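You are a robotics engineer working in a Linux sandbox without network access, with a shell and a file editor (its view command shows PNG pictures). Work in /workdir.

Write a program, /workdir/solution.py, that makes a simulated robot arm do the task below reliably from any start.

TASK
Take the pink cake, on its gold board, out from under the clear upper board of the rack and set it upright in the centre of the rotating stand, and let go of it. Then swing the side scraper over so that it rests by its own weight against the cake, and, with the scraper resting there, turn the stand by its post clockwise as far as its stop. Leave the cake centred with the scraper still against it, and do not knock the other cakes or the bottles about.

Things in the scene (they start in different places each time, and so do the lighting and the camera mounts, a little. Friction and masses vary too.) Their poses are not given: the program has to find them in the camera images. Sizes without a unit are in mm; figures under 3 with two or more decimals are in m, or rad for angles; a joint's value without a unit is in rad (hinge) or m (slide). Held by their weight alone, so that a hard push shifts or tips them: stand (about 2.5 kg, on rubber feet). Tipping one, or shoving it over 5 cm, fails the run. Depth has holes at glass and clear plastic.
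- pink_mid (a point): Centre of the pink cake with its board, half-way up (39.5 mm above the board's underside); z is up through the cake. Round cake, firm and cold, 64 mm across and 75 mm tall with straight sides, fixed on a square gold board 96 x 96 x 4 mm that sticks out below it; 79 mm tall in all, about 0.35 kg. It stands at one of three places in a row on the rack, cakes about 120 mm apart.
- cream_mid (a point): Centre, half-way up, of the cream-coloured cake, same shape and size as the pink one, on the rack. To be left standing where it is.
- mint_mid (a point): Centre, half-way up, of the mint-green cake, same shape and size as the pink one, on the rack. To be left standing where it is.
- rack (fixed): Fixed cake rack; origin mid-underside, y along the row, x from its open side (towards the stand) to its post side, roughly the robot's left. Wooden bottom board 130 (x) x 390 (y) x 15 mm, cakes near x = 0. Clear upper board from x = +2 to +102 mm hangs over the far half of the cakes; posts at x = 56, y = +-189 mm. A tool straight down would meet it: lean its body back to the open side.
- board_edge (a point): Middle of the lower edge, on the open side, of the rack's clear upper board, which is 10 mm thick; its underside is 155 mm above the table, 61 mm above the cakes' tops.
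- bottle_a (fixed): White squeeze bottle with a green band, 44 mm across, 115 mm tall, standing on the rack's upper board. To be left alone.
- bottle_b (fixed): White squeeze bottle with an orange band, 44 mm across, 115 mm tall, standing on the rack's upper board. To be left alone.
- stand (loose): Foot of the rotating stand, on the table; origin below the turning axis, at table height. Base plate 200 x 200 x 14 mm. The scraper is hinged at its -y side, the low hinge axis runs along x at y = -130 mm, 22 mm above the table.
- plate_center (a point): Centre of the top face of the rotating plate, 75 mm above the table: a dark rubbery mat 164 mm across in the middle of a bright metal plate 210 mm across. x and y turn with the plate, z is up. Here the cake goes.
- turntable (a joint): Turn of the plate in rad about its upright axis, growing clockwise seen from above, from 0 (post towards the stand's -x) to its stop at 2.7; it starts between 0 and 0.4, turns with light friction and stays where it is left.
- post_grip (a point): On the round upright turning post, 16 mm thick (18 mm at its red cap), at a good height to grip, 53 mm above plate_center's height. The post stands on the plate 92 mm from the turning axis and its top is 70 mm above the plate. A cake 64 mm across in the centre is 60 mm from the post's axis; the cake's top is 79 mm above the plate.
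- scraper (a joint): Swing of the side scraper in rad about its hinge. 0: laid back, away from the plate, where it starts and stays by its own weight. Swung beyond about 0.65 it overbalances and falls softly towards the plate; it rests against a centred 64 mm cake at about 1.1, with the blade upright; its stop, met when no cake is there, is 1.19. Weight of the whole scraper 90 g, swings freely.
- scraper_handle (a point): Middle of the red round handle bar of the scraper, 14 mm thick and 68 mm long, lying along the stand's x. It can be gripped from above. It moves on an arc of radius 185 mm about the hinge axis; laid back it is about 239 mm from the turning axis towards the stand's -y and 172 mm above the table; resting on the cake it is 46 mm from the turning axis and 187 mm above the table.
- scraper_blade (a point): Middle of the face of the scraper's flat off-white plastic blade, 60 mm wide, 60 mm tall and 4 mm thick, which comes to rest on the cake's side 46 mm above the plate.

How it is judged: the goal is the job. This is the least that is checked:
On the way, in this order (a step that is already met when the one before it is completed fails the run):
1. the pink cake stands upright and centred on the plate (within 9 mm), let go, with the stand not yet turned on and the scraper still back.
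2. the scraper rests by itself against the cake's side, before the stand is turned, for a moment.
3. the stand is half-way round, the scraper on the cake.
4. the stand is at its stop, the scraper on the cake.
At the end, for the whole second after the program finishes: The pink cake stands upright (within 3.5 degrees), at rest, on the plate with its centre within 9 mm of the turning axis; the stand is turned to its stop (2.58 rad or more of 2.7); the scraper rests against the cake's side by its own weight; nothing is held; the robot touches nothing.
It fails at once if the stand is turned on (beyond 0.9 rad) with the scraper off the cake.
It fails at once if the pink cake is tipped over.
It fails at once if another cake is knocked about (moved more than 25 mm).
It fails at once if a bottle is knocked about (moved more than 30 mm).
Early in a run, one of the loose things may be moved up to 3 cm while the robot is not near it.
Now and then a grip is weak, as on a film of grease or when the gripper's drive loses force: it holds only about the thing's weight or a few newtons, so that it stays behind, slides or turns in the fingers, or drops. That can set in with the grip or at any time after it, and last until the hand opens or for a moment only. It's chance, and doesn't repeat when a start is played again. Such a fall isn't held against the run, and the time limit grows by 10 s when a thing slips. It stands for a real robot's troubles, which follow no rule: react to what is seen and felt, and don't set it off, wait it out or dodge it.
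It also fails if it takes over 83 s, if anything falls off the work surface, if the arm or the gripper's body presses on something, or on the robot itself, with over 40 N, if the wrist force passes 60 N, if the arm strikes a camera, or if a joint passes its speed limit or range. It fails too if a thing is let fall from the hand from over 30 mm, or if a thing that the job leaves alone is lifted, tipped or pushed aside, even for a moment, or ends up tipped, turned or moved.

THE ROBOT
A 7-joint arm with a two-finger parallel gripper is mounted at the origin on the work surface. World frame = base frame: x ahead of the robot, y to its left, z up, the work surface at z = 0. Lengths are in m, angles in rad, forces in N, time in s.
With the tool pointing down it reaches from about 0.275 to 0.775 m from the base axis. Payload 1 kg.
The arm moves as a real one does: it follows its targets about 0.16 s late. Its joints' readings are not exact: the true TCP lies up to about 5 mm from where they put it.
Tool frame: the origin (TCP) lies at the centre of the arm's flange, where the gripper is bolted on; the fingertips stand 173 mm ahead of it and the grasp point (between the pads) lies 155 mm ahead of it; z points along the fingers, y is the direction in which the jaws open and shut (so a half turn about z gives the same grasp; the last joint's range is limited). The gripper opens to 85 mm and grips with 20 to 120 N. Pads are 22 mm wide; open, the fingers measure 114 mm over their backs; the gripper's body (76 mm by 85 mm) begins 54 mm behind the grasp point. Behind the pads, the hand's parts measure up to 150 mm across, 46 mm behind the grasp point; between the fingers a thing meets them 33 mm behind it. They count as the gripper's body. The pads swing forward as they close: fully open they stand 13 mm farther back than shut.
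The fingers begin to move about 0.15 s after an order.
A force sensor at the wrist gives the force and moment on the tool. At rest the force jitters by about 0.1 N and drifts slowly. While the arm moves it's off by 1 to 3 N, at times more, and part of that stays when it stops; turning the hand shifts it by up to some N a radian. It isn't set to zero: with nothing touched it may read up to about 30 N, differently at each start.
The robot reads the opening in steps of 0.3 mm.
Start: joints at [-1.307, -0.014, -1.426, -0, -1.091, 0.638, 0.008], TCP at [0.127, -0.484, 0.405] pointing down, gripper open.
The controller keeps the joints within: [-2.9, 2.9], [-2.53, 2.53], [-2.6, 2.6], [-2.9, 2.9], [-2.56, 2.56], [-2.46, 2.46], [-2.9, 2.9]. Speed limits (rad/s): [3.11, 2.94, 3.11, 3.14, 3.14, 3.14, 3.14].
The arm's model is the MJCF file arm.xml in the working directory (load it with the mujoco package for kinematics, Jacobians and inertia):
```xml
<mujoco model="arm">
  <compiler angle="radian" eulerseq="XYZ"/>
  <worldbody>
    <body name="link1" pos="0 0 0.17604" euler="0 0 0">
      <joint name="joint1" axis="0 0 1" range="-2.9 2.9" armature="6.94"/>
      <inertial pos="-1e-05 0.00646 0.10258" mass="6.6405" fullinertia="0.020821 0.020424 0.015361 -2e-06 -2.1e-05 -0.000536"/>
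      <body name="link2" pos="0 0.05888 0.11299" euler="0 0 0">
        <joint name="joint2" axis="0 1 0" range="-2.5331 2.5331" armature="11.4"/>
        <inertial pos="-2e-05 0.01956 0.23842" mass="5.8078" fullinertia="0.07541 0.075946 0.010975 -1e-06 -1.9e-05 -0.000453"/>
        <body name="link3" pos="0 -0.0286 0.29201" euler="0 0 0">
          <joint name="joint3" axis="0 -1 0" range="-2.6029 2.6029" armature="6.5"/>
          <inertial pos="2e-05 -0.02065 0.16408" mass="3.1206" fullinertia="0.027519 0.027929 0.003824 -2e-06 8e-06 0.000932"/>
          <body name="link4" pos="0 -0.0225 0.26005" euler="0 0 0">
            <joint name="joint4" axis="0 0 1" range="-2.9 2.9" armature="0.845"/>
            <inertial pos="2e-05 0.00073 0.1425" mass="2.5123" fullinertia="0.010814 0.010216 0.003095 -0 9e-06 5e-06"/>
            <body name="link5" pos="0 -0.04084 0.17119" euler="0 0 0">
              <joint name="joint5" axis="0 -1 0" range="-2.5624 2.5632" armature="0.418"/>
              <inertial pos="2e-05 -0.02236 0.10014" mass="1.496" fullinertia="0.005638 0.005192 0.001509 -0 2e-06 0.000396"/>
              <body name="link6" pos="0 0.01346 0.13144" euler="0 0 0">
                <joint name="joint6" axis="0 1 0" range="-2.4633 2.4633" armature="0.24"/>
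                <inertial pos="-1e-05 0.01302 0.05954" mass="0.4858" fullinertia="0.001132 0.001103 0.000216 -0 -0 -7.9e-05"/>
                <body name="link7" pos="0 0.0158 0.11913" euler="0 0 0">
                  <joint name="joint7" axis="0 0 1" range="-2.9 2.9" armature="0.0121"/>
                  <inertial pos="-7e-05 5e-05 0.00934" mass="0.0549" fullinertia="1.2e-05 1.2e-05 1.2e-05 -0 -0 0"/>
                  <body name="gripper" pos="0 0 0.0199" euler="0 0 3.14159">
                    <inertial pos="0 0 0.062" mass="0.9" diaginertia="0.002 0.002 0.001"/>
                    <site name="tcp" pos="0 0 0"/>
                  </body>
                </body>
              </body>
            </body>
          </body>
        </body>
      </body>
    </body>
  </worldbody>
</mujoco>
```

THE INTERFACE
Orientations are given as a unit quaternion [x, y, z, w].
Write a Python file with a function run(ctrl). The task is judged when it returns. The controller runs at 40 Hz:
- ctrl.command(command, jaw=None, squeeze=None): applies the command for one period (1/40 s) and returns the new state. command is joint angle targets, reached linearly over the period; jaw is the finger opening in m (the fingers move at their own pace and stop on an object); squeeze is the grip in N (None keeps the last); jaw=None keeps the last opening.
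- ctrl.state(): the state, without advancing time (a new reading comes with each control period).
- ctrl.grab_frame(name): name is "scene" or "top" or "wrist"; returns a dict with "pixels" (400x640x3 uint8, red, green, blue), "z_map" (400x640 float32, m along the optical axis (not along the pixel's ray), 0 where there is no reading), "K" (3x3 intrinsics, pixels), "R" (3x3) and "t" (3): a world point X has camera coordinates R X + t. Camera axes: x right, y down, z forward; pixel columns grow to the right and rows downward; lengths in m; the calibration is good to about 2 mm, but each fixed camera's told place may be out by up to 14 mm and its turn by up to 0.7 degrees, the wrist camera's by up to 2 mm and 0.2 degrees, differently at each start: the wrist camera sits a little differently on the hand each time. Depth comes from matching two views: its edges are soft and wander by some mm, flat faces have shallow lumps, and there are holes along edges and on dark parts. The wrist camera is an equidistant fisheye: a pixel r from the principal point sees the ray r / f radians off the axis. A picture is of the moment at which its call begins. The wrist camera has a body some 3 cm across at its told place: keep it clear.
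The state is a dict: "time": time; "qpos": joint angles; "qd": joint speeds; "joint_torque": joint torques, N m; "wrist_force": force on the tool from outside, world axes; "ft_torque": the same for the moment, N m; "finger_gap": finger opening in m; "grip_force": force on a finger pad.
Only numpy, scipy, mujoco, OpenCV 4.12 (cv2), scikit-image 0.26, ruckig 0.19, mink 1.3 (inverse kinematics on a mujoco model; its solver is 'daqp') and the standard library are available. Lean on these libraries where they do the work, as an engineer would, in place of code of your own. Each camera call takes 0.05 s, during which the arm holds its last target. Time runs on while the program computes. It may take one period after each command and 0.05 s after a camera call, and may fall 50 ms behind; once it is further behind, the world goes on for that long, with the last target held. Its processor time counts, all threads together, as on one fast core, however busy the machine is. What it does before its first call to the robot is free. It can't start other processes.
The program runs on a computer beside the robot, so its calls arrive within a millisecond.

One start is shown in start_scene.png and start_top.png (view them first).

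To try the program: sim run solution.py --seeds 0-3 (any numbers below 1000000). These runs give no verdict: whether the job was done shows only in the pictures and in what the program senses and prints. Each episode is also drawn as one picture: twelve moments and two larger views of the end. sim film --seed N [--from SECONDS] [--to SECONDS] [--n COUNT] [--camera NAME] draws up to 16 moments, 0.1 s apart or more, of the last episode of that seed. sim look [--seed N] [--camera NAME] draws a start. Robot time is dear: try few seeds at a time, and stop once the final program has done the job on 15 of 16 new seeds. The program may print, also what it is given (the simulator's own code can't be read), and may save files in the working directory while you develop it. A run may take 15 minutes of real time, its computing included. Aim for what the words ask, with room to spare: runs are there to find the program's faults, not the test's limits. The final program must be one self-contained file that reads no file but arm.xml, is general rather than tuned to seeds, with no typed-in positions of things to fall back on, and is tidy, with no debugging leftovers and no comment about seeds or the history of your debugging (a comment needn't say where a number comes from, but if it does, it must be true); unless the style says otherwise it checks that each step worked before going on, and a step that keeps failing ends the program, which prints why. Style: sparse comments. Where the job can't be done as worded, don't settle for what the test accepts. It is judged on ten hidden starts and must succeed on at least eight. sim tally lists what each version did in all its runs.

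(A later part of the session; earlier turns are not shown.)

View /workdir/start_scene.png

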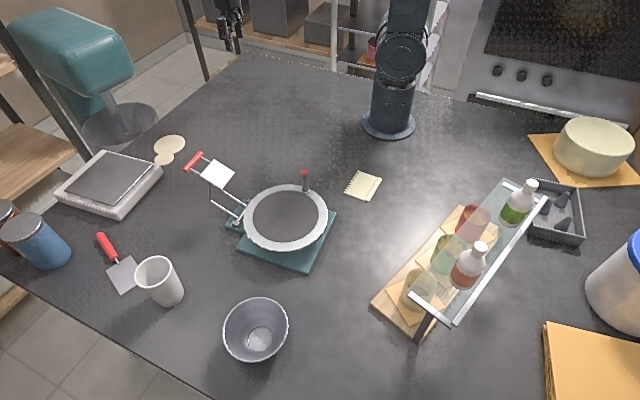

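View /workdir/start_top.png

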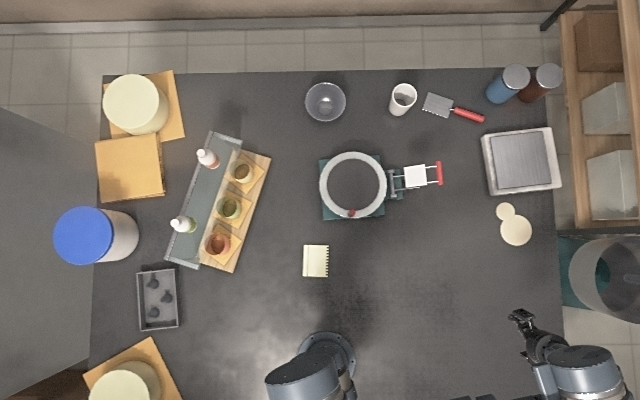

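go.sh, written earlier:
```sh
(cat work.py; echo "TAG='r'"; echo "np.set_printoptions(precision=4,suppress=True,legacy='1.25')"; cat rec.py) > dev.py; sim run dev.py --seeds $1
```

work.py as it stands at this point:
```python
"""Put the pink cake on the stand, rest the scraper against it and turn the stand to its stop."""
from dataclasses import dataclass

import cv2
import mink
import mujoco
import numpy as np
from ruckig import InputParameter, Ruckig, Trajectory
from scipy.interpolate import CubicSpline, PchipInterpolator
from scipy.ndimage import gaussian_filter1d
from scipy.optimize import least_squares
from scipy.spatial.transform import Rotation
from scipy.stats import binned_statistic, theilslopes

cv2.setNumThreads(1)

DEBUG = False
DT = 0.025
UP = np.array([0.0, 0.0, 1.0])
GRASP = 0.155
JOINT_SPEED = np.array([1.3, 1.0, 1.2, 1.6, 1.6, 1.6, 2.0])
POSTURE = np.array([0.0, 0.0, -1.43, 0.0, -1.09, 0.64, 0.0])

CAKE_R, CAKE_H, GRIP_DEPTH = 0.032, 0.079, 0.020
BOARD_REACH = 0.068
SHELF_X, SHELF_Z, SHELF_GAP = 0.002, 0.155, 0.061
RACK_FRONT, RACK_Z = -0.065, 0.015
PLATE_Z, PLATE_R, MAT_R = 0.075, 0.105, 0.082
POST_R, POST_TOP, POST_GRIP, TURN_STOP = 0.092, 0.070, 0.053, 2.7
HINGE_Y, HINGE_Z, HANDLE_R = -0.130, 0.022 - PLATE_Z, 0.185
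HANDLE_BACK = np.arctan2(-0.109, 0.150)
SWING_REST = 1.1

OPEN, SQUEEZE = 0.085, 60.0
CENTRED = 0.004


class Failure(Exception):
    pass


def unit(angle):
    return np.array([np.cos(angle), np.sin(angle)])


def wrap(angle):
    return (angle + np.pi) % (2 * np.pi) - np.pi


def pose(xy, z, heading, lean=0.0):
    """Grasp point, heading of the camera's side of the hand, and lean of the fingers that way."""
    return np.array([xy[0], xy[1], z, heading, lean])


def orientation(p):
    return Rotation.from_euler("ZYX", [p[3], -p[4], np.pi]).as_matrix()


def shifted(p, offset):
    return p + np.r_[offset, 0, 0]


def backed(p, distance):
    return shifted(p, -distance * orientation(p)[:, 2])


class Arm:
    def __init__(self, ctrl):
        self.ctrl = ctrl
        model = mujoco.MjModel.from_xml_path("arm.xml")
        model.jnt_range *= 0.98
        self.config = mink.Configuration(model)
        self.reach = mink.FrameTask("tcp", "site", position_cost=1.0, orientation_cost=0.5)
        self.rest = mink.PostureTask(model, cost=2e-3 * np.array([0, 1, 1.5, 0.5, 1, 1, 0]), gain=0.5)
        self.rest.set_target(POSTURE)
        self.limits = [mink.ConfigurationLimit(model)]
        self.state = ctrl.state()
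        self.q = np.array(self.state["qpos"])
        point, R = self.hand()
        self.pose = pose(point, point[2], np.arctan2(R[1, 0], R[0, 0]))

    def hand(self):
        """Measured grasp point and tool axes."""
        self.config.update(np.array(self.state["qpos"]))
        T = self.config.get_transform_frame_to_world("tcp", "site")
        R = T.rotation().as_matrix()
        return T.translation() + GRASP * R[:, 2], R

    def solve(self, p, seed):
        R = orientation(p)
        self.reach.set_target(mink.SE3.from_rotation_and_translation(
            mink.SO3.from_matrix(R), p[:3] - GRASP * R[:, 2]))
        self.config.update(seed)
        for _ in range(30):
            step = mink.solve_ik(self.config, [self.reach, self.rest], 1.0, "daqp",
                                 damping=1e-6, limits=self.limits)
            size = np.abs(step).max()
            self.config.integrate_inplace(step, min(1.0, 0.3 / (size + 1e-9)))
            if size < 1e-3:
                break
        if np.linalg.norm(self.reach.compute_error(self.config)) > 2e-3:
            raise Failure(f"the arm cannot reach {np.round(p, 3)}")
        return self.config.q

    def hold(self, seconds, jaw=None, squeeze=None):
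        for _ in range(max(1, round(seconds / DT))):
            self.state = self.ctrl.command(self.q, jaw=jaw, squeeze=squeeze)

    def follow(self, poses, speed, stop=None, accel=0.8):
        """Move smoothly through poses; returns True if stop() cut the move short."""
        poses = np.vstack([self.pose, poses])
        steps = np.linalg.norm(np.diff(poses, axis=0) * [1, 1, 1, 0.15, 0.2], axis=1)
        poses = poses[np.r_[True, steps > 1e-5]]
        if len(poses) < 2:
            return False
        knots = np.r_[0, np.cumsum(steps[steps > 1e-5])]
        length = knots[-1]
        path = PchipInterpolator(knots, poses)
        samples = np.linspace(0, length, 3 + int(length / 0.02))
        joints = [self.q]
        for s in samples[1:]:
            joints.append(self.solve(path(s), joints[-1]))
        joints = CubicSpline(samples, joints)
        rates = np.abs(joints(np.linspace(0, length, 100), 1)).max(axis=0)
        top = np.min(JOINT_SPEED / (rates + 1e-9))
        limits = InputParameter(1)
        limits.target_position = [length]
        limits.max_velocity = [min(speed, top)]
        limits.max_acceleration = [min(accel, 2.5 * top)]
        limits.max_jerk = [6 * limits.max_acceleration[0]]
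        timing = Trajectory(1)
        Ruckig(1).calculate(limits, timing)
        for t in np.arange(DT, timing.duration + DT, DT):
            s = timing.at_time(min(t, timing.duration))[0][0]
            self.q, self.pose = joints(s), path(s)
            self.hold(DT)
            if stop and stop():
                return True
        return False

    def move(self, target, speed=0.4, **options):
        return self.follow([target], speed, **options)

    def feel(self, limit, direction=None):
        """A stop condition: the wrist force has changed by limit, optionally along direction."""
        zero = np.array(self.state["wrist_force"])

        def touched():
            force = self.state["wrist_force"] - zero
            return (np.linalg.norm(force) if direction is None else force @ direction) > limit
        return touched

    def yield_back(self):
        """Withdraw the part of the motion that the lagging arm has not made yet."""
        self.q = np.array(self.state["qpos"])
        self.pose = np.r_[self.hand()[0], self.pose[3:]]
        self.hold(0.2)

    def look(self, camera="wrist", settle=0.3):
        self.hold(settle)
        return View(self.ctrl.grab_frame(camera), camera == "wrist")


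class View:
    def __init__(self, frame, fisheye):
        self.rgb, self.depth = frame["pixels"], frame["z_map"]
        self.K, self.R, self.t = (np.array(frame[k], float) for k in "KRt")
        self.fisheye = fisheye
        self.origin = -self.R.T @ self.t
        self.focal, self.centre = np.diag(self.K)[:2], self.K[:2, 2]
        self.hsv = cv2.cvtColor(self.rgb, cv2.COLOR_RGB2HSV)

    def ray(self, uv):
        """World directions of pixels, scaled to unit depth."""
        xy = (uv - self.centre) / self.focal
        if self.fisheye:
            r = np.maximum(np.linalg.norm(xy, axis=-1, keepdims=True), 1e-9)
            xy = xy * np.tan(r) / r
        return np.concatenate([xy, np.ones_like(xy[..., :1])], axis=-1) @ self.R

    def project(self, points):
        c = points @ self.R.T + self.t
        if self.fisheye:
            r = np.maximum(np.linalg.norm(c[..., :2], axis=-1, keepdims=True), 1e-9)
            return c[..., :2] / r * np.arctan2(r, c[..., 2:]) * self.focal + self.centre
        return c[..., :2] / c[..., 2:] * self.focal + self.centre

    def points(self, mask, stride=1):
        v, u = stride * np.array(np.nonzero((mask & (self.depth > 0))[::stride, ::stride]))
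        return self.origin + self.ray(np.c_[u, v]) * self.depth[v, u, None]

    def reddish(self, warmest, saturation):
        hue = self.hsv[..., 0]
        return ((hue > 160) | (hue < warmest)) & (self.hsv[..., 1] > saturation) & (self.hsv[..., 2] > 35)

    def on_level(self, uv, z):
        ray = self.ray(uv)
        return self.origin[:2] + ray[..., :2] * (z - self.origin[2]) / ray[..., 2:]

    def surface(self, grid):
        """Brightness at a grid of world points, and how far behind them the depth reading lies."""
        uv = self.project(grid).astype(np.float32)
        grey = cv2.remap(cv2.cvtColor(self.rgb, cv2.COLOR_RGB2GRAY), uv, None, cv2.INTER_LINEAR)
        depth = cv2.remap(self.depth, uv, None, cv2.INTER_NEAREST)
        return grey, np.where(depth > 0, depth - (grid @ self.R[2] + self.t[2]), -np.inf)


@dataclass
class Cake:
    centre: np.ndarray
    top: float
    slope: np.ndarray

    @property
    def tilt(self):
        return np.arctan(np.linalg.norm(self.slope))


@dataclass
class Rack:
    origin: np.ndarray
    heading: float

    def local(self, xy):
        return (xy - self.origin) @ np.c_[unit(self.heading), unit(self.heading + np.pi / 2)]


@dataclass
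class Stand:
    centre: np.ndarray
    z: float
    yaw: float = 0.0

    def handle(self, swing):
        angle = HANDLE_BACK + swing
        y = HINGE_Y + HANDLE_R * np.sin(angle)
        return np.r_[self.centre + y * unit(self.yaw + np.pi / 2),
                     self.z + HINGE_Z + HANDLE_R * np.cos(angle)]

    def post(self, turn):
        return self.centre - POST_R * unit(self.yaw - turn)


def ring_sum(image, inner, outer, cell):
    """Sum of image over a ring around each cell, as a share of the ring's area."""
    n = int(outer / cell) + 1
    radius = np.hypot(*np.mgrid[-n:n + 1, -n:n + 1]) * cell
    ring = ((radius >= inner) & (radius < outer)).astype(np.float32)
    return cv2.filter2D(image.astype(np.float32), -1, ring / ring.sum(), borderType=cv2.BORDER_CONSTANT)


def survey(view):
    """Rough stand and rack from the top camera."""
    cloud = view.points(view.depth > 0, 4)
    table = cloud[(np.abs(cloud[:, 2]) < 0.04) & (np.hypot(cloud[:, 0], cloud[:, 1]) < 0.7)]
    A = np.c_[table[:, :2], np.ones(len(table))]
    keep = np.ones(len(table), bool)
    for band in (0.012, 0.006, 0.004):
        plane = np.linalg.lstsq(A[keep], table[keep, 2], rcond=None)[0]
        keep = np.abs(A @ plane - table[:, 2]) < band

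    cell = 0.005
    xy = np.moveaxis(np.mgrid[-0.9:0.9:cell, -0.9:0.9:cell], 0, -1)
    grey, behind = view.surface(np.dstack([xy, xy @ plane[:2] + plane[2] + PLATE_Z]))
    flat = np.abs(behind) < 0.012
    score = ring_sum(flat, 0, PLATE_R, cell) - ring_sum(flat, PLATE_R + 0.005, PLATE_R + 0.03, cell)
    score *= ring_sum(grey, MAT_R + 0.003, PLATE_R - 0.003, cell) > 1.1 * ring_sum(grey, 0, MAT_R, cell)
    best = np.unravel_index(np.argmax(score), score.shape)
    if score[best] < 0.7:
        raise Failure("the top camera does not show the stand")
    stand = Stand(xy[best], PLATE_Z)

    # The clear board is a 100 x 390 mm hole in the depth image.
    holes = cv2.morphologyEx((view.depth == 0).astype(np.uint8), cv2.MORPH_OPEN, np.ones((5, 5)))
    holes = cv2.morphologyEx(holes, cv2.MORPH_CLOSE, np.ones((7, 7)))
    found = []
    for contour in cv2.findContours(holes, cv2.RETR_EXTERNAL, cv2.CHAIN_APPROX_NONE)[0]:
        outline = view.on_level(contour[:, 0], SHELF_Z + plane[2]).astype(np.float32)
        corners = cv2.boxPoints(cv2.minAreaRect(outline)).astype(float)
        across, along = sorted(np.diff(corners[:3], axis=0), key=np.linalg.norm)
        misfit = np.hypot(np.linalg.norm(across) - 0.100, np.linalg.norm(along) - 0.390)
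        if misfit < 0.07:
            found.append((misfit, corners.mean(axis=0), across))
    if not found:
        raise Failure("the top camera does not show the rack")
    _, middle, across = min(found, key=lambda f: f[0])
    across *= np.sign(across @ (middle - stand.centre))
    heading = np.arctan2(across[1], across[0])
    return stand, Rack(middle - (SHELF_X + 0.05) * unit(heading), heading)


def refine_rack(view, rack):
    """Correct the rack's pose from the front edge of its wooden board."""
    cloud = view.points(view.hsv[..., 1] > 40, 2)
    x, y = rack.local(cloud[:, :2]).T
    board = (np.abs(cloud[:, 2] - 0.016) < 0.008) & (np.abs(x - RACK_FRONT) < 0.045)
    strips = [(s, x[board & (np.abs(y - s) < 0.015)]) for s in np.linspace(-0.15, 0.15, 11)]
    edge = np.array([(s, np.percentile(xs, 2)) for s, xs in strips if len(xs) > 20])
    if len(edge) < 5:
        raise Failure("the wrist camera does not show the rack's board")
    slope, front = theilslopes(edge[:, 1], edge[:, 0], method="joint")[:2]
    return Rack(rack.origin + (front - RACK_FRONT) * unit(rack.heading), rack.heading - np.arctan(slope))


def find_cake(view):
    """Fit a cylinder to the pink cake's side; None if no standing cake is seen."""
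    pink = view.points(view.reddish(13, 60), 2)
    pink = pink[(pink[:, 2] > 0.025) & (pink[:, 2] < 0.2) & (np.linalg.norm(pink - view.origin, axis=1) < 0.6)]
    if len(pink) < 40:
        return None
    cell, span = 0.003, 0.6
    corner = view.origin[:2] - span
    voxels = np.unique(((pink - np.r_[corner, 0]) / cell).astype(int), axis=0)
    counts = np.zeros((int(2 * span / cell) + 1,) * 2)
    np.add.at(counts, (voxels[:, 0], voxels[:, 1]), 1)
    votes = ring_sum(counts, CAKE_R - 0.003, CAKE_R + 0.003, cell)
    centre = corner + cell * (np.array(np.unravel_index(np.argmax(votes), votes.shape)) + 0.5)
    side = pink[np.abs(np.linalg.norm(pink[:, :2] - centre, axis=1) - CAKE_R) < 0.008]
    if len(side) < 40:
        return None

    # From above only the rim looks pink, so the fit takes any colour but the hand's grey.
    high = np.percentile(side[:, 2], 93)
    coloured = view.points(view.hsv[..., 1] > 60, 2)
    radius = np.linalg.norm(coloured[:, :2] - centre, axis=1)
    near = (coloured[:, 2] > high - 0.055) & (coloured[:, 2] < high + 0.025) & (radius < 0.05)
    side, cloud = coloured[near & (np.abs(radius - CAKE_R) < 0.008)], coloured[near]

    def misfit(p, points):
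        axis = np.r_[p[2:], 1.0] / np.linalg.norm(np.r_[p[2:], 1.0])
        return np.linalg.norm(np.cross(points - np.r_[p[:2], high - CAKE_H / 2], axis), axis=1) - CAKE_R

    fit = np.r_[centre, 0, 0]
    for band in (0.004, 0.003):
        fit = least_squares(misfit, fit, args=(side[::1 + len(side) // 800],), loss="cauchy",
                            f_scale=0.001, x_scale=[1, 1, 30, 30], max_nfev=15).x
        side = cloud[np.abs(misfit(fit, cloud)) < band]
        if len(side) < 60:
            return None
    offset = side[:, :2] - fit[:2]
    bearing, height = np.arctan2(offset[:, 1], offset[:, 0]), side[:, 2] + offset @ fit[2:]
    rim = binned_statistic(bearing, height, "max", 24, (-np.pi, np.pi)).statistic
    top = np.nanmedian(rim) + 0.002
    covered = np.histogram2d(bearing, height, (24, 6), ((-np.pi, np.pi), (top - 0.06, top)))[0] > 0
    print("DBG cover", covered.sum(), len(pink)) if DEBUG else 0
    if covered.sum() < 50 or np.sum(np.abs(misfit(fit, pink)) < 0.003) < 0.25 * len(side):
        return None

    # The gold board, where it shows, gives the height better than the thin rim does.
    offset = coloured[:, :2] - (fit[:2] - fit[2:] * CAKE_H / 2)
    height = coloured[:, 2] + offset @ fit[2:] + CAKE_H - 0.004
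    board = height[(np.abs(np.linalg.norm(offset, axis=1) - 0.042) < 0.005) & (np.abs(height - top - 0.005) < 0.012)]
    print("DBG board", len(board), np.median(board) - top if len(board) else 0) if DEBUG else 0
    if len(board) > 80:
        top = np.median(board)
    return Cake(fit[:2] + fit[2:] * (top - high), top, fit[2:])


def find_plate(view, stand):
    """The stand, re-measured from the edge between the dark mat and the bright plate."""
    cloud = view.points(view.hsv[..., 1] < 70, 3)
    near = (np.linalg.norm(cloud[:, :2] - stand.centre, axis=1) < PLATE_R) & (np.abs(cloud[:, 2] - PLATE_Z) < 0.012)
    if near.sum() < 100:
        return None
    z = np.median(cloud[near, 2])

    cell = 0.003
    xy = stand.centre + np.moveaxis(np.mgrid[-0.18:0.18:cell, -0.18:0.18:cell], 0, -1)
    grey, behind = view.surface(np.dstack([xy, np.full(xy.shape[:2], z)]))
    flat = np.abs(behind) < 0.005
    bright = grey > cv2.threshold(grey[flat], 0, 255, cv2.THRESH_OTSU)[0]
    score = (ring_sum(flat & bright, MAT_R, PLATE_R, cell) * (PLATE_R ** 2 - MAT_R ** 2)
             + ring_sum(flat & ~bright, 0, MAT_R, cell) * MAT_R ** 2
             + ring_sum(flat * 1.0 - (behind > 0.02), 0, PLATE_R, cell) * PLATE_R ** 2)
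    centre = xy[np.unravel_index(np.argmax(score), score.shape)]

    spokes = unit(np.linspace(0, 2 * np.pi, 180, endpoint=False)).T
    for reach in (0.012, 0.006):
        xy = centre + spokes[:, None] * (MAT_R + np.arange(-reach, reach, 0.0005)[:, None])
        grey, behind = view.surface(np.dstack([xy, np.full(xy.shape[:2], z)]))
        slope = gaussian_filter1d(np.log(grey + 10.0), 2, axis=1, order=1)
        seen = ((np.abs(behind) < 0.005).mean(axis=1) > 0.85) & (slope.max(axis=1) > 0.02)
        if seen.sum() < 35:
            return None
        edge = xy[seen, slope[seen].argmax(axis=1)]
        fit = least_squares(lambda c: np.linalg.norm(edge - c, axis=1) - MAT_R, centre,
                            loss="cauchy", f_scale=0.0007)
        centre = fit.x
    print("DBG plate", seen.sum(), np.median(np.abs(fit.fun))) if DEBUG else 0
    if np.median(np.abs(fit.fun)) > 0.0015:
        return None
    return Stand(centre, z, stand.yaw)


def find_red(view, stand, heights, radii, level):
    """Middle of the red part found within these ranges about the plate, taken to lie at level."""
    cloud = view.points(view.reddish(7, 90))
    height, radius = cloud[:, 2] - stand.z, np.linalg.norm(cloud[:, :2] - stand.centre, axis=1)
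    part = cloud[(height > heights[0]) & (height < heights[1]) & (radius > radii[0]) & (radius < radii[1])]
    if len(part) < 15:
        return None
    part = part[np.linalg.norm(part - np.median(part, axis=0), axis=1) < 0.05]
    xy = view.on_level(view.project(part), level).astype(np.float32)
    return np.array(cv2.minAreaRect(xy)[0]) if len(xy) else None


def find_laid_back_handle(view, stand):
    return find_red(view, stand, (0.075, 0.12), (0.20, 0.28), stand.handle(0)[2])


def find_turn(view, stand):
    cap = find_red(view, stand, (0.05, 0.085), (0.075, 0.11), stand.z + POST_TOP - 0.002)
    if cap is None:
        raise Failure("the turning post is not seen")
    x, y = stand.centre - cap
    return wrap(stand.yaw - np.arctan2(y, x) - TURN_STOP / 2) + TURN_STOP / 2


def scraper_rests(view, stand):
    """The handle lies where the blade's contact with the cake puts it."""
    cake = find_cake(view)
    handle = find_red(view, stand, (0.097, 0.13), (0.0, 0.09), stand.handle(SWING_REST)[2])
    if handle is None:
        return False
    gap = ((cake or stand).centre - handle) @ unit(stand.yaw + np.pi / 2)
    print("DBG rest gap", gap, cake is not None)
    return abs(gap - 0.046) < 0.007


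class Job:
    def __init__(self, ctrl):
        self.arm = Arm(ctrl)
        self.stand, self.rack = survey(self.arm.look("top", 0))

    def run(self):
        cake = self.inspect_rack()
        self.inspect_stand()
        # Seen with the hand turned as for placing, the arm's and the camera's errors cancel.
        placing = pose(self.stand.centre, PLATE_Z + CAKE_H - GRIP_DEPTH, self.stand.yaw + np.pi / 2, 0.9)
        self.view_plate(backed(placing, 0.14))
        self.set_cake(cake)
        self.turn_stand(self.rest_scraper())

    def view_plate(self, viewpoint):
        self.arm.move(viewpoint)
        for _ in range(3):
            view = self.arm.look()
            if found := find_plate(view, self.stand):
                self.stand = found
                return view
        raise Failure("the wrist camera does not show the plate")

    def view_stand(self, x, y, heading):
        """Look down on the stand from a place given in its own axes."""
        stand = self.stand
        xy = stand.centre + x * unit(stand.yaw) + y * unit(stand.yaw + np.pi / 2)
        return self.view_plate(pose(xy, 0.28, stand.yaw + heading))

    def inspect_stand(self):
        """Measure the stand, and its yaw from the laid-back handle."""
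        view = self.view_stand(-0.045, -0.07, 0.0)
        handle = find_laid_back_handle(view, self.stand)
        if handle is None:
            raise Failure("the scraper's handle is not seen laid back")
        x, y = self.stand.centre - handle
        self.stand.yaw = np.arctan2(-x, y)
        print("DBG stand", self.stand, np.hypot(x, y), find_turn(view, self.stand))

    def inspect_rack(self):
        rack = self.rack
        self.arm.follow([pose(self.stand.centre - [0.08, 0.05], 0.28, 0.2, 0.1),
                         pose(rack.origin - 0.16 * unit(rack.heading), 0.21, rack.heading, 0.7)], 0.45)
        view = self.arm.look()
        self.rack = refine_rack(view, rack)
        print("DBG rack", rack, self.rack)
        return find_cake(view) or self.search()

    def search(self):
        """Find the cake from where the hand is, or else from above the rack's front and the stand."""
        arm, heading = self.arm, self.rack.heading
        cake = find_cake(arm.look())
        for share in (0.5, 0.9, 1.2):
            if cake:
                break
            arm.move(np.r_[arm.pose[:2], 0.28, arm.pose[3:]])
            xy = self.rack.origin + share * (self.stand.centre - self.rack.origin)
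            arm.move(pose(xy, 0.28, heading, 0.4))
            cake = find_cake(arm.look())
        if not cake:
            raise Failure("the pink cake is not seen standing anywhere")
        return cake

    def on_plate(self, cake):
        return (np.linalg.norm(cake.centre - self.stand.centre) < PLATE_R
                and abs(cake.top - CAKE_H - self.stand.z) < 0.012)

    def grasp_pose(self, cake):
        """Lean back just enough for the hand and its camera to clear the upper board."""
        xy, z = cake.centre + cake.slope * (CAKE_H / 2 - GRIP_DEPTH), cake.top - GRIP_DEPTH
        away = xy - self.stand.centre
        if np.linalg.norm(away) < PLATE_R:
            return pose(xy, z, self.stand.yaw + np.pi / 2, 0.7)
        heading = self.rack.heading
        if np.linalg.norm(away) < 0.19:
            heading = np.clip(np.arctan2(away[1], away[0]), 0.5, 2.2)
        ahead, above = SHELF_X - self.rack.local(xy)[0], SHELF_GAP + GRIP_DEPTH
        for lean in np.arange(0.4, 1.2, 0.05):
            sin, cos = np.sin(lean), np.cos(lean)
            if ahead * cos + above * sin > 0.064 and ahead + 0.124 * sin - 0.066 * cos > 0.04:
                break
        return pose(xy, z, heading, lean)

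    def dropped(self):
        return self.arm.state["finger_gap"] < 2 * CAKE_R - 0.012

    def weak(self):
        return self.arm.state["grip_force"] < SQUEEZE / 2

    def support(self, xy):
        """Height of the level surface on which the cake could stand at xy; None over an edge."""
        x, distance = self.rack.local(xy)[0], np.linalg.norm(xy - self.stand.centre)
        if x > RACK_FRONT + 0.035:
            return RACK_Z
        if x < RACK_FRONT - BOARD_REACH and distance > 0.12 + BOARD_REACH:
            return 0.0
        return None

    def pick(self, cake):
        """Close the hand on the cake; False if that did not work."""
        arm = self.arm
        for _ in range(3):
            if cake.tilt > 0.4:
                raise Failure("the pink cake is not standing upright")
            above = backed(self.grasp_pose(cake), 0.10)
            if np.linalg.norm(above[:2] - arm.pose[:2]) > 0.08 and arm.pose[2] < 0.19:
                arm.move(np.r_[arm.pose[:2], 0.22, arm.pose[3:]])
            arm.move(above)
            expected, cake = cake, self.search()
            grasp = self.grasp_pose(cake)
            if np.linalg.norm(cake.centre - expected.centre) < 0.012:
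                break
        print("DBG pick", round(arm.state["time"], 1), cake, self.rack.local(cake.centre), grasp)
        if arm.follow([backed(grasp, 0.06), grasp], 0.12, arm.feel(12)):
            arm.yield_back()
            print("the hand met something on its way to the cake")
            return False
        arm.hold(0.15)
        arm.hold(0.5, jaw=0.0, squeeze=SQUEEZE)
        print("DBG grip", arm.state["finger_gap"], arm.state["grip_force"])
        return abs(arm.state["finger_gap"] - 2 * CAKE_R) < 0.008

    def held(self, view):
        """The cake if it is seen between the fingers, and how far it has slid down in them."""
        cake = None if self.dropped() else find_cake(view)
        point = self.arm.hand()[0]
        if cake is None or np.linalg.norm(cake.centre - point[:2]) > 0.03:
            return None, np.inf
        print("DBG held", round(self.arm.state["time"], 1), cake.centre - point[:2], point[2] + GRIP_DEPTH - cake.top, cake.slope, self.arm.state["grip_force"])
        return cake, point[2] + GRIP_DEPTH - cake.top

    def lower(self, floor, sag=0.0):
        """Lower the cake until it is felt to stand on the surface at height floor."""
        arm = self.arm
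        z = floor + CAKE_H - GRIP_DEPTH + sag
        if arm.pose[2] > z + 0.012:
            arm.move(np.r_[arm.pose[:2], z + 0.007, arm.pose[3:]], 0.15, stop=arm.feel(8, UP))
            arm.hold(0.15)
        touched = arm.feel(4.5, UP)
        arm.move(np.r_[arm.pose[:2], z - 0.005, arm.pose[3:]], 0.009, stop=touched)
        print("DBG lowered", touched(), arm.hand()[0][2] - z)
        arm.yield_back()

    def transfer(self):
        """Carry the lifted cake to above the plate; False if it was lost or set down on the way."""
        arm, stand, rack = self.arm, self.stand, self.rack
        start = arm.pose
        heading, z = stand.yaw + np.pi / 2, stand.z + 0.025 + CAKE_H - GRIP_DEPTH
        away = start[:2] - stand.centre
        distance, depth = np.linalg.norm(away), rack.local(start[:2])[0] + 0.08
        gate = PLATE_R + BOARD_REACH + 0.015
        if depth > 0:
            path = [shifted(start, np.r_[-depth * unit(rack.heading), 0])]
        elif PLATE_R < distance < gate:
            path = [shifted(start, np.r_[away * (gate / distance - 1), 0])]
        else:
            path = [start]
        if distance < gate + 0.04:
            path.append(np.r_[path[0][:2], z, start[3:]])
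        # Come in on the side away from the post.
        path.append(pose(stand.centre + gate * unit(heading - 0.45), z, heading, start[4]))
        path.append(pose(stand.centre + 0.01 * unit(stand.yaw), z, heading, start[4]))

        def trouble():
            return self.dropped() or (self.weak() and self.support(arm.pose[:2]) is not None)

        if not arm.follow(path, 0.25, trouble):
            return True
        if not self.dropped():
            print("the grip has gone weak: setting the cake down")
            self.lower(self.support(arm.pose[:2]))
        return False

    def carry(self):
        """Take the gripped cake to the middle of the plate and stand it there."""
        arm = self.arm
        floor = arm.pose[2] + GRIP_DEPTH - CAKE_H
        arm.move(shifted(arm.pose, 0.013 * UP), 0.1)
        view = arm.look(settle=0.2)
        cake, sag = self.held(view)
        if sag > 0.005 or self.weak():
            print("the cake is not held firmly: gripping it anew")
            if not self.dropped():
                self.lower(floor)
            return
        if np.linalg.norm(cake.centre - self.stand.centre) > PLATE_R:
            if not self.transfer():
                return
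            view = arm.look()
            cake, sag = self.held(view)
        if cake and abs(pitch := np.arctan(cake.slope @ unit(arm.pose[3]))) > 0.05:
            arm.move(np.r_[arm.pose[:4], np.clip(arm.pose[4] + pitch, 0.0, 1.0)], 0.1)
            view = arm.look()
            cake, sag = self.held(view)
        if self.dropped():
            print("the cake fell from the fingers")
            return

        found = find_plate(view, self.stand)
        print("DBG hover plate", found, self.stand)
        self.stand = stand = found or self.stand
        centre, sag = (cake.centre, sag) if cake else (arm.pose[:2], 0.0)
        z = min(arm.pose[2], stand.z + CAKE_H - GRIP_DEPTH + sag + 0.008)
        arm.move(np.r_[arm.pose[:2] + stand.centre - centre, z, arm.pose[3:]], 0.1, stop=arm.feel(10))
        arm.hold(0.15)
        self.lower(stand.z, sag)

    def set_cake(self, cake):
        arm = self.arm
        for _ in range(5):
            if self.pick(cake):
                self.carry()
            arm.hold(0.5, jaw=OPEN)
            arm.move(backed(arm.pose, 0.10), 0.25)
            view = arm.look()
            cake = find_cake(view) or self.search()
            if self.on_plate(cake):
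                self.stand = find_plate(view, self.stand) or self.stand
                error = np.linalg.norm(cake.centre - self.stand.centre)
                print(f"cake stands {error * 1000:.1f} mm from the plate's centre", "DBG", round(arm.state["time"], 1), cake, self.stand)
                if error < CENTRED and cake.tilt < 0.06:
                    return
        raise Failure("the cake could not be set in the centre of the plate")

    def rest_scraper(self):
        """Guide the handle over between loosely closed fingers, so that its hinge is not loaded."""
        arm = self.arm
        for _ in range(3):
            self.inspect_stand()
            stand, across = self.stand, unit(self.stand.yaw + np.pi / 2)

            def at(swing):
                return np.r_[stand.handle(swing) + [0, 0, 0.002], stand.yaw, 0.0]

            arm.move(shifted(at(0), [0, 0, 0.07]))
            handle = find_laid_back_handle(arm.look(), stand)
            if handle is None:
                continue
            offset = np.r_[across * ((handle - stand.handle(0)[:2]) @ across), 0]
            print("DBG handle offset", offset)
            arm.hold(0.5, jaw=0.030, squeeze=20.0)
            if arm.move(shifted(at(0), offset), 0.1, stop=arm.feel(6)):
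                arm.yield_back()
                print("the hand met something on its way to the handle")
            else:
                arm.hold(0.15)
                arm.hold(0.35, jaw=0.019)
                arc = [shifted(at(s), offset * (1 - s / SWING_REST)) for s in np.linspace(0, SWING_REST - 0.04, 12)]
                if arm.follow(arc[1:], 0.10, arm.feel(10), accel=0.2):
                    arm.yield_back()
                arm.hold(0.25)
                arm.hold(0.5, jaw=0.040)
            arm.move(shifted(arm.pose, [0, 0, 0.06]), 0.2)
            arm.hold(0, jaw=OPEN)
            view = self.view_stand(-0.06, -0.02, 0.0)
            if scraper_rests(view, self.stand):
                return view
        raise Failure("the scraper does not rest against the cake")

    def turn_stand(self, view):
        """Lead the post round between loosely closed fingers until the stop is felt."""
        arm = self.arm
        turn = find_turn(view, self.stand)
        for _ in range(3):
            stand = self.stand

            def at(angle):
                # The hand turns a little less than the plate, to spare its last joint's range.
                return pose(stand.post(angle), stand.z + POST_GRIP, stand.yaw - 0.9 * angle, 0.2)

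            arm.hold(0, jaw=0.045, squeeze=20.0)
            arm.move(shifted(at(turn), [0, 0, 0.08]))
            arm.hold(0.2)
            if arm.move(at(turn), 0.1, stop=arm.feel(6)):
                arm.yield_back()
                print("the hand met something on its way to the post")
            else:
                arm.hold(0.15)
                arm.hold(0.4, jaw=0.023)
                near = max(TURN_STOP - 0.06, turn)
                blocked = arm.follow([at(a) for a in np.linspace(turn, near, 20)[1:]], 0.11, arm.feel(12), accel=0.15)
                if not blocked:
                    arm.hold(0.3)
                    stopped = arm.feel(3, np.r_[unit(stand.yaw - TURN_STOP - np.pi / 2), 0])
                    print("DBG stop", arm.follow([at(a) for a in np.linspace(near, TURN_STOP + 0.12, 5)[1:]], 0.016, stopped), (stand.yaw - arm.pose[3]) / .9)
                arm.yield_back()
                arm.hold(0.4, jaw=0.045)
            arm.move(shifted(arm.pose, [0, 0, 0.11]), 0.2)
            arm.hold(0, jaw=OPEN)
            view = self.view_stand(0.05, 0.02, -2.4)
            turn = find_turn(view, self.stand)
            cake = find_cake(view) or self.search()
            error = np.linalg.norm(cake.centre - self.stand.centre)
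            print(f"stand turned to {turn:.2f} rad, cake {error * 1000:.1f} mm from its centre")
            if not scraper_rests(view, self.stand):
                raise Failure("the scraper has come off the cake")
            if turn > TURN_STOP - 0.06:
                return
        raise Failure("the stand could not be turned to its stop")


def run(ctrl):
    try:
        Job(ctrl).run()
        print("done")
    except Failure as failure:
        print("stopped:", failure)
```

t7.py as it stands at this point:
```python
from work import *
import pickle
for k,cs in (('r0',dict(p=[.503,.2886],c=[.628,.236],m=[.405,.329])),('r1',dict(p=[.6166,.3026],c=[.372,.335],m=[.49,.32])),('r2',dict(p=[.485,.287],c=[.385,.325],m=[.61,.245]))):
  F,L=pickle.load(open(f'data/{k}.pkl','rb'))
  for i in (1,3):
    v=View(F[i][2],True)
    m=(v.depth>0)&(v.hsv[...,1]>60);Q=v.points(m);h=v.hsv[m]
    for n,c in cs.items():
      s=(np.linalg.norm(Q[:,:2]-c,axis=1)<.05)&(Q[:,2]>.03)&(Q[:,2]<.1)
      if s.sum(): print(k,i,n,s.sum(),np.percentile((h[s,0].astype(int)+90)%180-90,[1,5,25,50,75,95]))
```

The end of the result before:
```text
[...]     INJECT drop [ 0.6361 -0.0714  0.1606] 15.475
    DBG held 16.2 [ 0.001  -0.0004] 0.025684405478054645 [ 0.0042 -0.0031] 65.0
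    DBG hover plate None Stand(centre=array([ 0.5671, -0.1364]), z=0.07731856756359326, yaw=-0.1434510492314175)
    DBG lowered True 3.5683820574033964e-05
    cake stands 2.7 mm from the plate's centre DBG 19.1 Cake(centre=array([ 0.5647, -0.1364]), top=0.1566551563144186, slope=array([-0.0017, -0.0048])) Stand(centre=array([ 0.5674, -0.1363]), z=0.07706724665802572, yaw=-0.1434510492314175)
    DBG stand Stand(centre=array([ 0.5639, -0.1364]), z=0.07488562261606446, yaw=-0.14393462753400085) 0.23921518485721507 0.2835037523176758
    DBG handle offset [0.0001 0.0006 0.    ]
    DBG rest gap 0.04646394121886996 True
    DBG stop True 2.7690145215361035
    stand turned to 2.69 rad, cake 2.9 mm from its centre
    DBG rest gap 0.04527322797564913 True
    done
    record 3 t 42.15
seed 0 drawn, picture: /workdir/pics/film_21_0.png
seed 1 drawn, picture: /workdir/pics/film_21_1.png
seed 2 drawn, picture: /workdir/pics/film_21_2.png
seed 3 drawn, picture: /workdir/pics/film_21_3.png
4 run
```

```bash
cd /workdir; python - <<'E'
s=open('work.py').read()
def rep(a,b):
    global s
    assert a in s,a
    s=s.replace(a,b)
def between(a,b,new):
    global s
    i=s.index(a);j=s.index(b,i);s=s[:i]+new+s[j:]
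between("    def held(self","    def transfer",'''    def in_hand(self, view):
        """The cake's sideways offset, downward slide and pitch in the fingers; the worst slide if unseen."""
        cake, point = find_cake(view), self.arm.hand()[0]
        if cake is None or np.linalg.norm(cake.centre - point[:2]) > 0.03:
            return np.zeros(2), MAX_SLIDE, 0.0
        slide = min(point[2] + GRIP_DEPTH - cake.top, MAX_SLIDE)
        print("DBG held", round(self.arm.state["time"], 1), cake.centre - point[:2], slide, cake.slope, self.arm.state["grip_force"])
        return cake.centre - point[:2], slide, np.arctan(cake.slope @ unit(self.arm.pose[3]))

    def lower(self, xy, floor, slide):
        """Lower the cake at xy until it is felt to stand on the surface at height floor."""
        arm = self.arm
        z = floor + GRIP_HEIGHT
        if not arm.move(np.r_[xy, z + slide + 0.007, arm.pose[3:]], 0.15, stop=arm.feel(10)):
            arm.hold(0.2)
            touched = arm.feel(4.5, UP)
            arm.move(np.r_[xy, z + min(slide, 0) - 0.006, arm.pose[3:]], 0.009, stop=touched)
            print("DBG lowered", touched(), arm.hand()[0][2] - z)
        arm.yield_back()

''')
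rep("stand.z + 0.025 + CAKE_H - GRIP_DEPTH","stand.z + MAX_SLIDE + GRIP_HEIGHT")
rep("PLATE_Z + CAKE_H - GRIP_DEPTH","PLATE_Z + GRIP_HEIGHT")
rep("CAKE_R, CAKE_H, GRIP_DEPTH = 0.032, 0.079, 0.020\nBOARD_REACH = 0.068","CAKE_R, CAKE_H, BOARD_REACH = 0.032, 0.079, 0.068")
rep("CENTRED = 0.004","GRIP_DEPTH, MAX_SLIDE = 0.020, 0.033\nGRIP_HEIGHT = CAKE_H - GRIP_DEPTH\nCENTRED = 0.004")
between("        if not self.dropped():\n            print(\"the grip has","    def set_cake",'''        if self.dropped():
            print("the cake fell from the fingers")
        else:
            print("the grip has gone weak: setting the cake down")
            slide = self.in_hand(arm.look(settle=0.15))[1]
            self.lower(arm.pose[:2], self.support(arm.pose[:2]), slide)
        return False

    def carry(self):
        """Take the gripped cake to the middle of the plate and stand it there."""
        arm = self.arm
        floor = arm.pose[2] - GRIP_HEIGHT
        arm.move(shifted(arm.pose, 0.013 * UP), 0.1)
        view = arm.look(settle=0.2)
        offset, slide, pitch = self.in_hand(view)
        if slide > 0.005 or self.weak():
            print("the cake is not held firmly: gripping it anew")
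            self.lower(arm.pose[:2], floor, min(slide, 0.006))
            return
        if np.linalg.norm(arm.pose[:2] - self.stand.centre) > PLATE_R:
            if not self.transfer():
                return
            view = arm.look()
            offset, slide, pitch = self.in_hand(view)
        if abs(pitch) > 0.05:
            arm.move(np.r_[arm.pose[:4], np.clip(arm.pose[4] + pitch, 0.0, 1.0)], 0.1)
            view = arm.look()
            offset, slide, pitch = self.in_hand(view)
        if self.dropped():
            print("the cake fell from the fingers")
            return
        print("DBG hover plate", find_plate(view, self.stand), self.stand)
        self.stand = find_plate(view, self.stand) or self.stand
        self.lower(self.stand.centre - offset, self.stand.z, slide)

''')
rep('''                return pose(stand.post(angle), stand.z + POST_GRIP, stand.yaw - 0.9 * angle, 0.2)''','''                return pose(stand.post(angle), stand.z + POST_GRIP, stand.yaw - 0.88 * angle,
                            0.2 * (1 - angle / TURN_STOP))''')
rep('''                    print("DBG stop", arm.follow([at(a) for a in np.linspace(near, TURN_STOP + 0.12, 5)[1:]], 0.016, stopped), (stand.yaw - arm.pose[3]) / .9)
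''','''                    arm.follow([at(a) for a in np.linspace(near, TURN_STOP + 0.13, 5)[1:]], 0.016, stopped)
                    print("DBG stop", stopped(), (stand.yaw - arm.pose[3]) / .88)
''')
rep('''            if turn > TURN_STOP - 0.06:''','''            if error > 0.009:
                raise Failure("the cake has left the centre of the plate")
            if turn > TURN_STOP - 0.06:''')
rep('''mm from the plate's centre", "DBG", round(arm.state["time"], 1), cake, self.stand)''','''mm from the plate's centre")
                print("DBG", round(arm.state["time"], 1), cake.centre - self.stand.centre, cake.slope)''')
rep("self.view_stand(0.05, 0.02, -2.4)","self.view_stand(0.04, 0.02, -2.3)")
open('work.py','w').write(s)
E
cat > reach.py <<'E'
from work import *
import itertools
np.set_printoptions(precision=2,suppress=True,linewidth=150)
class C:
    def __init__(s): s.q=np.array([-1.307,-0.014,-1.426,0,-1.091,0.638,0.008]);s.Q=[s.q]
    def state(s): return {'qpos':s.q}
    def command(s,q,**k): s.q=q;s.Q.append(q);return s.state()
lo=np.full(7,9.);hi=-lo;vm=0
for x,y,yaw,h,slot,ro in itertools.product((.48,.64),(-.06,-.2),(-.25,.25),(1.1,1.55),(-.14,.14),((.46,.25),(.54,.34))):
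    c=C();a=Arm(c);s=Stand(np.array([x,y]),.075,yaw);ro=np.array(ro)
    vs=lambda X,Y,H:pose(s.centre+X*unit(yaw)+Y*unit(yaw+np.pi/2),.28,yaw+H)
    try:
        a.follow([pose(s.centre-[.08,.05],.28,.2,.1),pose(ro-.16*unit(h),.21,h,.7)],.45)
        a.move(vs(-.045,-.07,0));pl=pose(s.centre,.134,yaw+np.pi/2,.9);a.move(backed(pl,.14))
        g=pose(ro+slot*unit(h+np.pi/2),.074,h,.9);a.move(backed(g,.1));a.move(g)
        a.follow([shifted(g,np.r_[-.08*unit(h),.013]),pose(s.centre+.188*unit(yaw+1.12),.167,pl[3],.9),pl],.25);a.move(backed(pl,.1));a.move(vs(-.045,-.07,0))
        a.move(np.r_[s.handle(0),yaw,0]);a.move(np.r_[s.handle(1.1),yaw,0]);a.move(vs(-.06,-.02,0))
        at=lambda t:pose(s.post(t),.128,yaw-.88*t,.2*(1-t/2.7))
        a.move(at(0));a.follow([at(t) for t in np.linspace(0,2.83,20)[1:]],.11);a.move(shifted(a.pose,[0,0,.11]));a.move(vs(.04,.02,-2.3))
    except Failure as e: print(x,y,yaw,h,slot,ro,e,a.q)
    Q=np.array(c.Q);lo=np.minimum(lo,Q.min(0));hi=np.maximum(hi,Q.max(0));vm=np.maximum(vm,abs(np.diff(Q,axis=0)).max(0)/DT)
print(lo,hi,vm)
E
python reach.py
```

```text
0.64 -0.2 0.25 1.1 -0.14 [0.46 0.25] the arm cannot reach [ 0.66 -0.3   0.23  1.64  0.79] [-0.42  0.48 -0.9  -0.   -0.66  1.1  -0.67]
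0.64 -0.2 0.25 1.1 -0.14 [0.54 0.34] the arm cannot reach [ 0.66 -0.3   0.23  1.64  0.79] [-0.42  0.48 -0.9  -0.   -0.66  1.1  -0.67]
0.64 -0.2 0.25 1.1 0.14 [0.46 0.25] the arm cannot reach [ 0.66 -0.3   0.23  1.64  0.79] [-0.42  0.48 -0.9  -0.   -0.66  1.1  -0.67]
0.64 -0.2 0.25 1.1 0.14 [0.54 0.34] the arm cannot reach [ 0.66 -0.3   0.23  1.64  0.79] [-0.42  0.48 -0.9  -0.   -0.66  1.1  -0.67]
0.64 -0.2 0.25 1.55 -0.14 [0.46 0.25] the arm cannot reach [ 0.66 -0.3   0.23  1.64  0.79] [-0.42  0.48 -0.9  -0.   -0.66  1.1  -0.67]
0.64 -0.2 0.25 1.55 -0.14 [0.54 0.34] the arm cannot reach [ 0.66 -0.3   0.23  1.64  0.79] [-0.42  0.48 -0.9  -0.   -0.66  1.1  -0.67]
0.64 -0.2 0.25 1.55 0.14 [0.46 0.25] the arm cannot reach [ 0.66 -0.3   0.23  1.64  0.79] [-0.42  0.48 -0.9  -0.   -0.66  1.1  -0.67]
0.64 -0.2 0.25 1.55 0.14 [0.54 0.34] the arm cannot reach [ 0.66 -0.3   0.23  1.64  0.79] [-0.42  0.48 -0.9  -0.   -0.66  1.1  -0.67]
[-1.31 -0.74 -2.56 -0.13 -1.97 -0.9  -2.46] [ 0.3   1.14 -0.38  1.19 -0.33  1.86  2.67] [1.13 0.96 1.2  1.2  1.27 1.62 2.  ]
```

```bash
cd /workdir; python - <<'E'
import pickle,numpy as np
for k in ('r3','i3','r5'):
    F,L=pickle.load(open(f'data/{k}.pkl','rb'));Q=np.array([l[0] for l in L]);print(Q.min(0).round(2),Q.max(0).round(2))
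E
sed -i 's/self.stand.yaw + np.pi \/ 2, 0.9)/self.stand.yaw + np.pi \/ 2, 0.8)/' work.py
sed -i 's/(.48,.64),(-.06,-.2),(-.25,.25)/(.50,.62),(-.06,-.19),(-.22,.22)/; s/a.move(backed(pl,.14))/a.move(backed(np.r_[pl[:4],.8],.14))/' reach.py; python reach.py
sh go.sh 10-13 | grep -v -E "DBG (rack|stand|handle|grip)"
```

```text
[-1.31 -0.61 -2.39 -0.2  -1.5  -0.08 -2.16] [ 0.07  0.68 -0.83  1.09 -0.63  1.24  2.53]
[-1.31 -0.41 -2.37 -0.2  -1.45 -0.1  -2.13] [ 0.07  0.67 -0.83  1.04 -0.63  1.24  2.53]
[-1.31 -0.32 -2.04 -0.2  -1.23  0.06 -2.28] [ 0.07  0.75 -0.9   1.07 -0.69  1.36  2.31]
0.62 -0.19 0.22 1.1 -0.14 [0.46 0.25] the arm cannot reach [ 0.64 -0.29  0.23  1.79  0.8 ] [-0.42  0.4  -0.98 -0.   -0.73  1.03 -0.64]
0.62 -0.19 0.22 1.1 -0.14 [0.54 0.34] the arm cannot reach [ 0.64 -0.29  0.23  1.79  0.8 ] [-0.42  0.4  -0.98 -0.   -0.73  1.03 -0.64]
0.62 -0.19 0.22 1.1 0.14 [0.46 0.25] the arm cannot reach [ 0.64 -0.29  0.23  1.79  0.8 ] [-0.42  0.4  -0.98 -0.   -0.73  1.03 -0.64]
0.62 -0.19 0.22 1.1 0.14 [0.54 0.34] the arm cannot reach [ 0.64 -0.29  0.23  1.79  0.8 ] [-0.42  0.4  -0.98 -0.   -0.73  1.03 -0.64]
0.62 -0.19 0.22 1.55 -0.14 [0.46 0.25] the arm cannot reach [ 0.64 -0.29  0.23  1.79  0.8 ] [-0.42  0.4  -0.98 -0.   -0.73  1.03 -0.64]
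0.62 -0.19 0.22 1.55 -0.14 [0.54 0.34] the arm cannot reach [ 0.64 -0.29  0.23  1.79  0.8 ] [-0.42  0.4  -0.98 -0.   -0.73  1.03 -0.64]
0.62 -0.19 0.22 1.55 0.14 [0.46 0.25] the arm cannot reach [ 0.64 -0.29  0.23  1.79  0.8 ] [-0.42  0.4  -0.98 -0.   -0.73  1.03 -0.64]
0.62 -0.19 0.22 1.55 0.14 [0.54 0.34] the arm cannot reach [ 0.64 -0.29  0.23  1.79  0.8 ] [-0.42  0.4  -0.98 -0.   -0.73  1.03 -0.64]
[-1.31 -0.75 -2.56 -0.13 -1.97 -0.9  -2.41] [ 0.3   0.94 -0.62  1.19 -0.51  1.61  2.64] [1.07 0.95 1.2  1.2  1.23 1.62 2.  ]
seed 10: ran (43.95 s, 0.05 s of it while the program computed)
  peaks (forces smoothed over 0.04 s; joint_speed as a share of its limit): {'wrist_N': 6.24, 'joint_speed': 0.45}
  printed:
    DBG pick 9.8 Cake(centre=array([0.5171, 0.2851]), top=0.09437394684762164, slope=array([0.0081, 0.0021])) [-0.0004  0.0068] [0.5173 0.2851 0.0744 1.237  0.9   ]
    DBG held 12.3 [-0.0001  0.0005] 0.0008639606393999605 [ 0.0047 -0.0023] 65.73645114898682
    DBG held 15.3 [-0.0003  0.0005] 0.0010658917366557774 [ 0.0101 -0.0017] 65.71585893630981
    DBG hover plate None Stand(centre=array([ 0.5377, -0.1373]), z=0.07623715322588664, yaw=0.05248337963950569)
    DBG lowered True 0.0007323517497302423
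    cake stands 1.9 mm from the plate's centre
    DBG 19.1 [-0.0018  0.0004] [0.0028 0.0037]
    DBG rest gap 0.04593596567705308 True
    DBG stop True 2.792724864077766
    stand turned to 2.70 rad, cake 0.7 mm from its centre
    DBG rest gap 0.045556957727154394 True
    done
    record 18759 t 42.6
seed 11: ran (43.7 s)
  peaks (forces smoothed over 0.04 s; joint_speed as a share of its limit): {'wrist_N': 9.82, 'joint_speed': 0.51}
  printed:
    DBG pick 9.6 Cake(centre=array([0.3702, 0.3419]), top=0.09364459640106876, slope=array([-0.0023, -0.0005])) [0.0019 0.1051] [0.3702 0.3419 0.0736 1.2039 0.95  ]
    DBG held 12.1 [0.0019 0.0002] 0.0007118490130817584 [0.0034 0.0016] 66.01463198661804
    DBG held 15.5 [0.0018 0.0006] 0.000850325084766429 [-0.0028  0.007 ] 65.94186186790466
    DBG hover plate None Stand(centre=array([ 0.5224, -0.0765]), z=0.07617659974277402, yaw=-0.11590639477353072)
    DBG lowered True 0.0001718476803310165
    cake stands 1.3 mm from the plate's centre
    DBG 19.3 [-0.0012 -0.0006] [-0.0035 -0.0034]
    DBG rest gap 0.04535742427472114 True
    DBG stop True 2.7729195949776493
    stand turned to 2.70 rad, cake 0.9 mm from its centre
    DBG rest gap 0.045838656441557636 True
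    done
    record 19643 t 42.4
seed 12: ran (43.13 s, 0.05 s of it while the program computed)
  peaks (forces smoothed over 0.04 s; joint_speed as a share of its limit): {'wrist_N': 7.65, 'joint_speed': 0.49}
  printed:
    DBG pick 9.8 Cake(centre=array([0.6005, 0.28  ]), top=0.09747582280499843, slope=array([ 0.    , -0.0007])) [-0.0012 -0.12  ] [0.6005 0.28   0.0775 1.2436 0.9   ]
    DBG held 12.2 [0.001 0.   ] 0.0006166054189064712 [ 0.0045 -0.0005] 65.64652919769287
    DBG held 14.9 [0.001  0.0003] 0.0008500927228591026 [ 0.0025 -0.0001] 65.68451642990112
    DBG hover plate None Stand(centre=array([ 0.5511, -0.1048]), z=0.07914886430328757, yaw=-0.02977985013459019)
    DBG lowered True 0.0006060142422881498
    cake stands 1.7 mm from the plate's centre
    DBG 18.7 [-0.0017  0.0001] [ 0.0049 -0.0048]
    DBG rest gap 0.04569458613863028 True
    DBG stop True 2.76796827770262
    stand turned to 2.70 rad, cake 1.6 mm from its centre
    DBG rest gap 0.04583657628264743 True
    done
    record 1715 t 41.775
seed 13: ran (42.95 s, 0.05 s of it while the program computed)
  peaks (forces smoothed over 0.04 s; joint_speed as a share of its limit): {'wrist_N': 7.91, 'joint_speed': 0.5}
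  printed:
    DBG pick 9.7 Cake(centre=array([0.6284, 0.2762]), top=0.0971902667368243, slope=array([ 0.0046, -0.0034])) [-0.0036 -0.107 ] [0.6284 0.2762 0.0772 1.2622 0.85  ]
    DBG held 12.2 [0.0024 0.0001] 0.0013665543276989434 [-0.0001 -0.0089] 65.68397998809814
    DBG held 14.9 [0.0023 0.0006] 0.0014886984039804985 [ 0.0005 -0.0086] 65.71314811706543
    DBG hover plate None Stand(centre=array([ 0.5147, -0.1448]), z=0.07908657556189852, yaw=-0.1237750103375816)
    DBG lowered True 0.0004110579107730883
    cake stands 1.0 mm from the plate's centre
    DBG 18.8 [-0.001  -0.0003] [ 0.0096 -0.0074]
    DBG rest gap 0.04544391574143337 True
    DBG stop True 2.7407360326899615
    stand turned to 2.69 rad, cake 0.4 mm from its centre
    DBG rest gap 0.04561679019946106 True
    done
    record 20156 t 41.6
seed 10 drawn, picture: /workdir/pics/film_25_10.png
seed 11 drawn, picture: /workdir/pics/film_25_11.png
seed 12 drawn, picture: /workdir/pics/film_25_12.png
seed 13 drawn, picture: /workdir/pics/film_25_13.png
4 run
```

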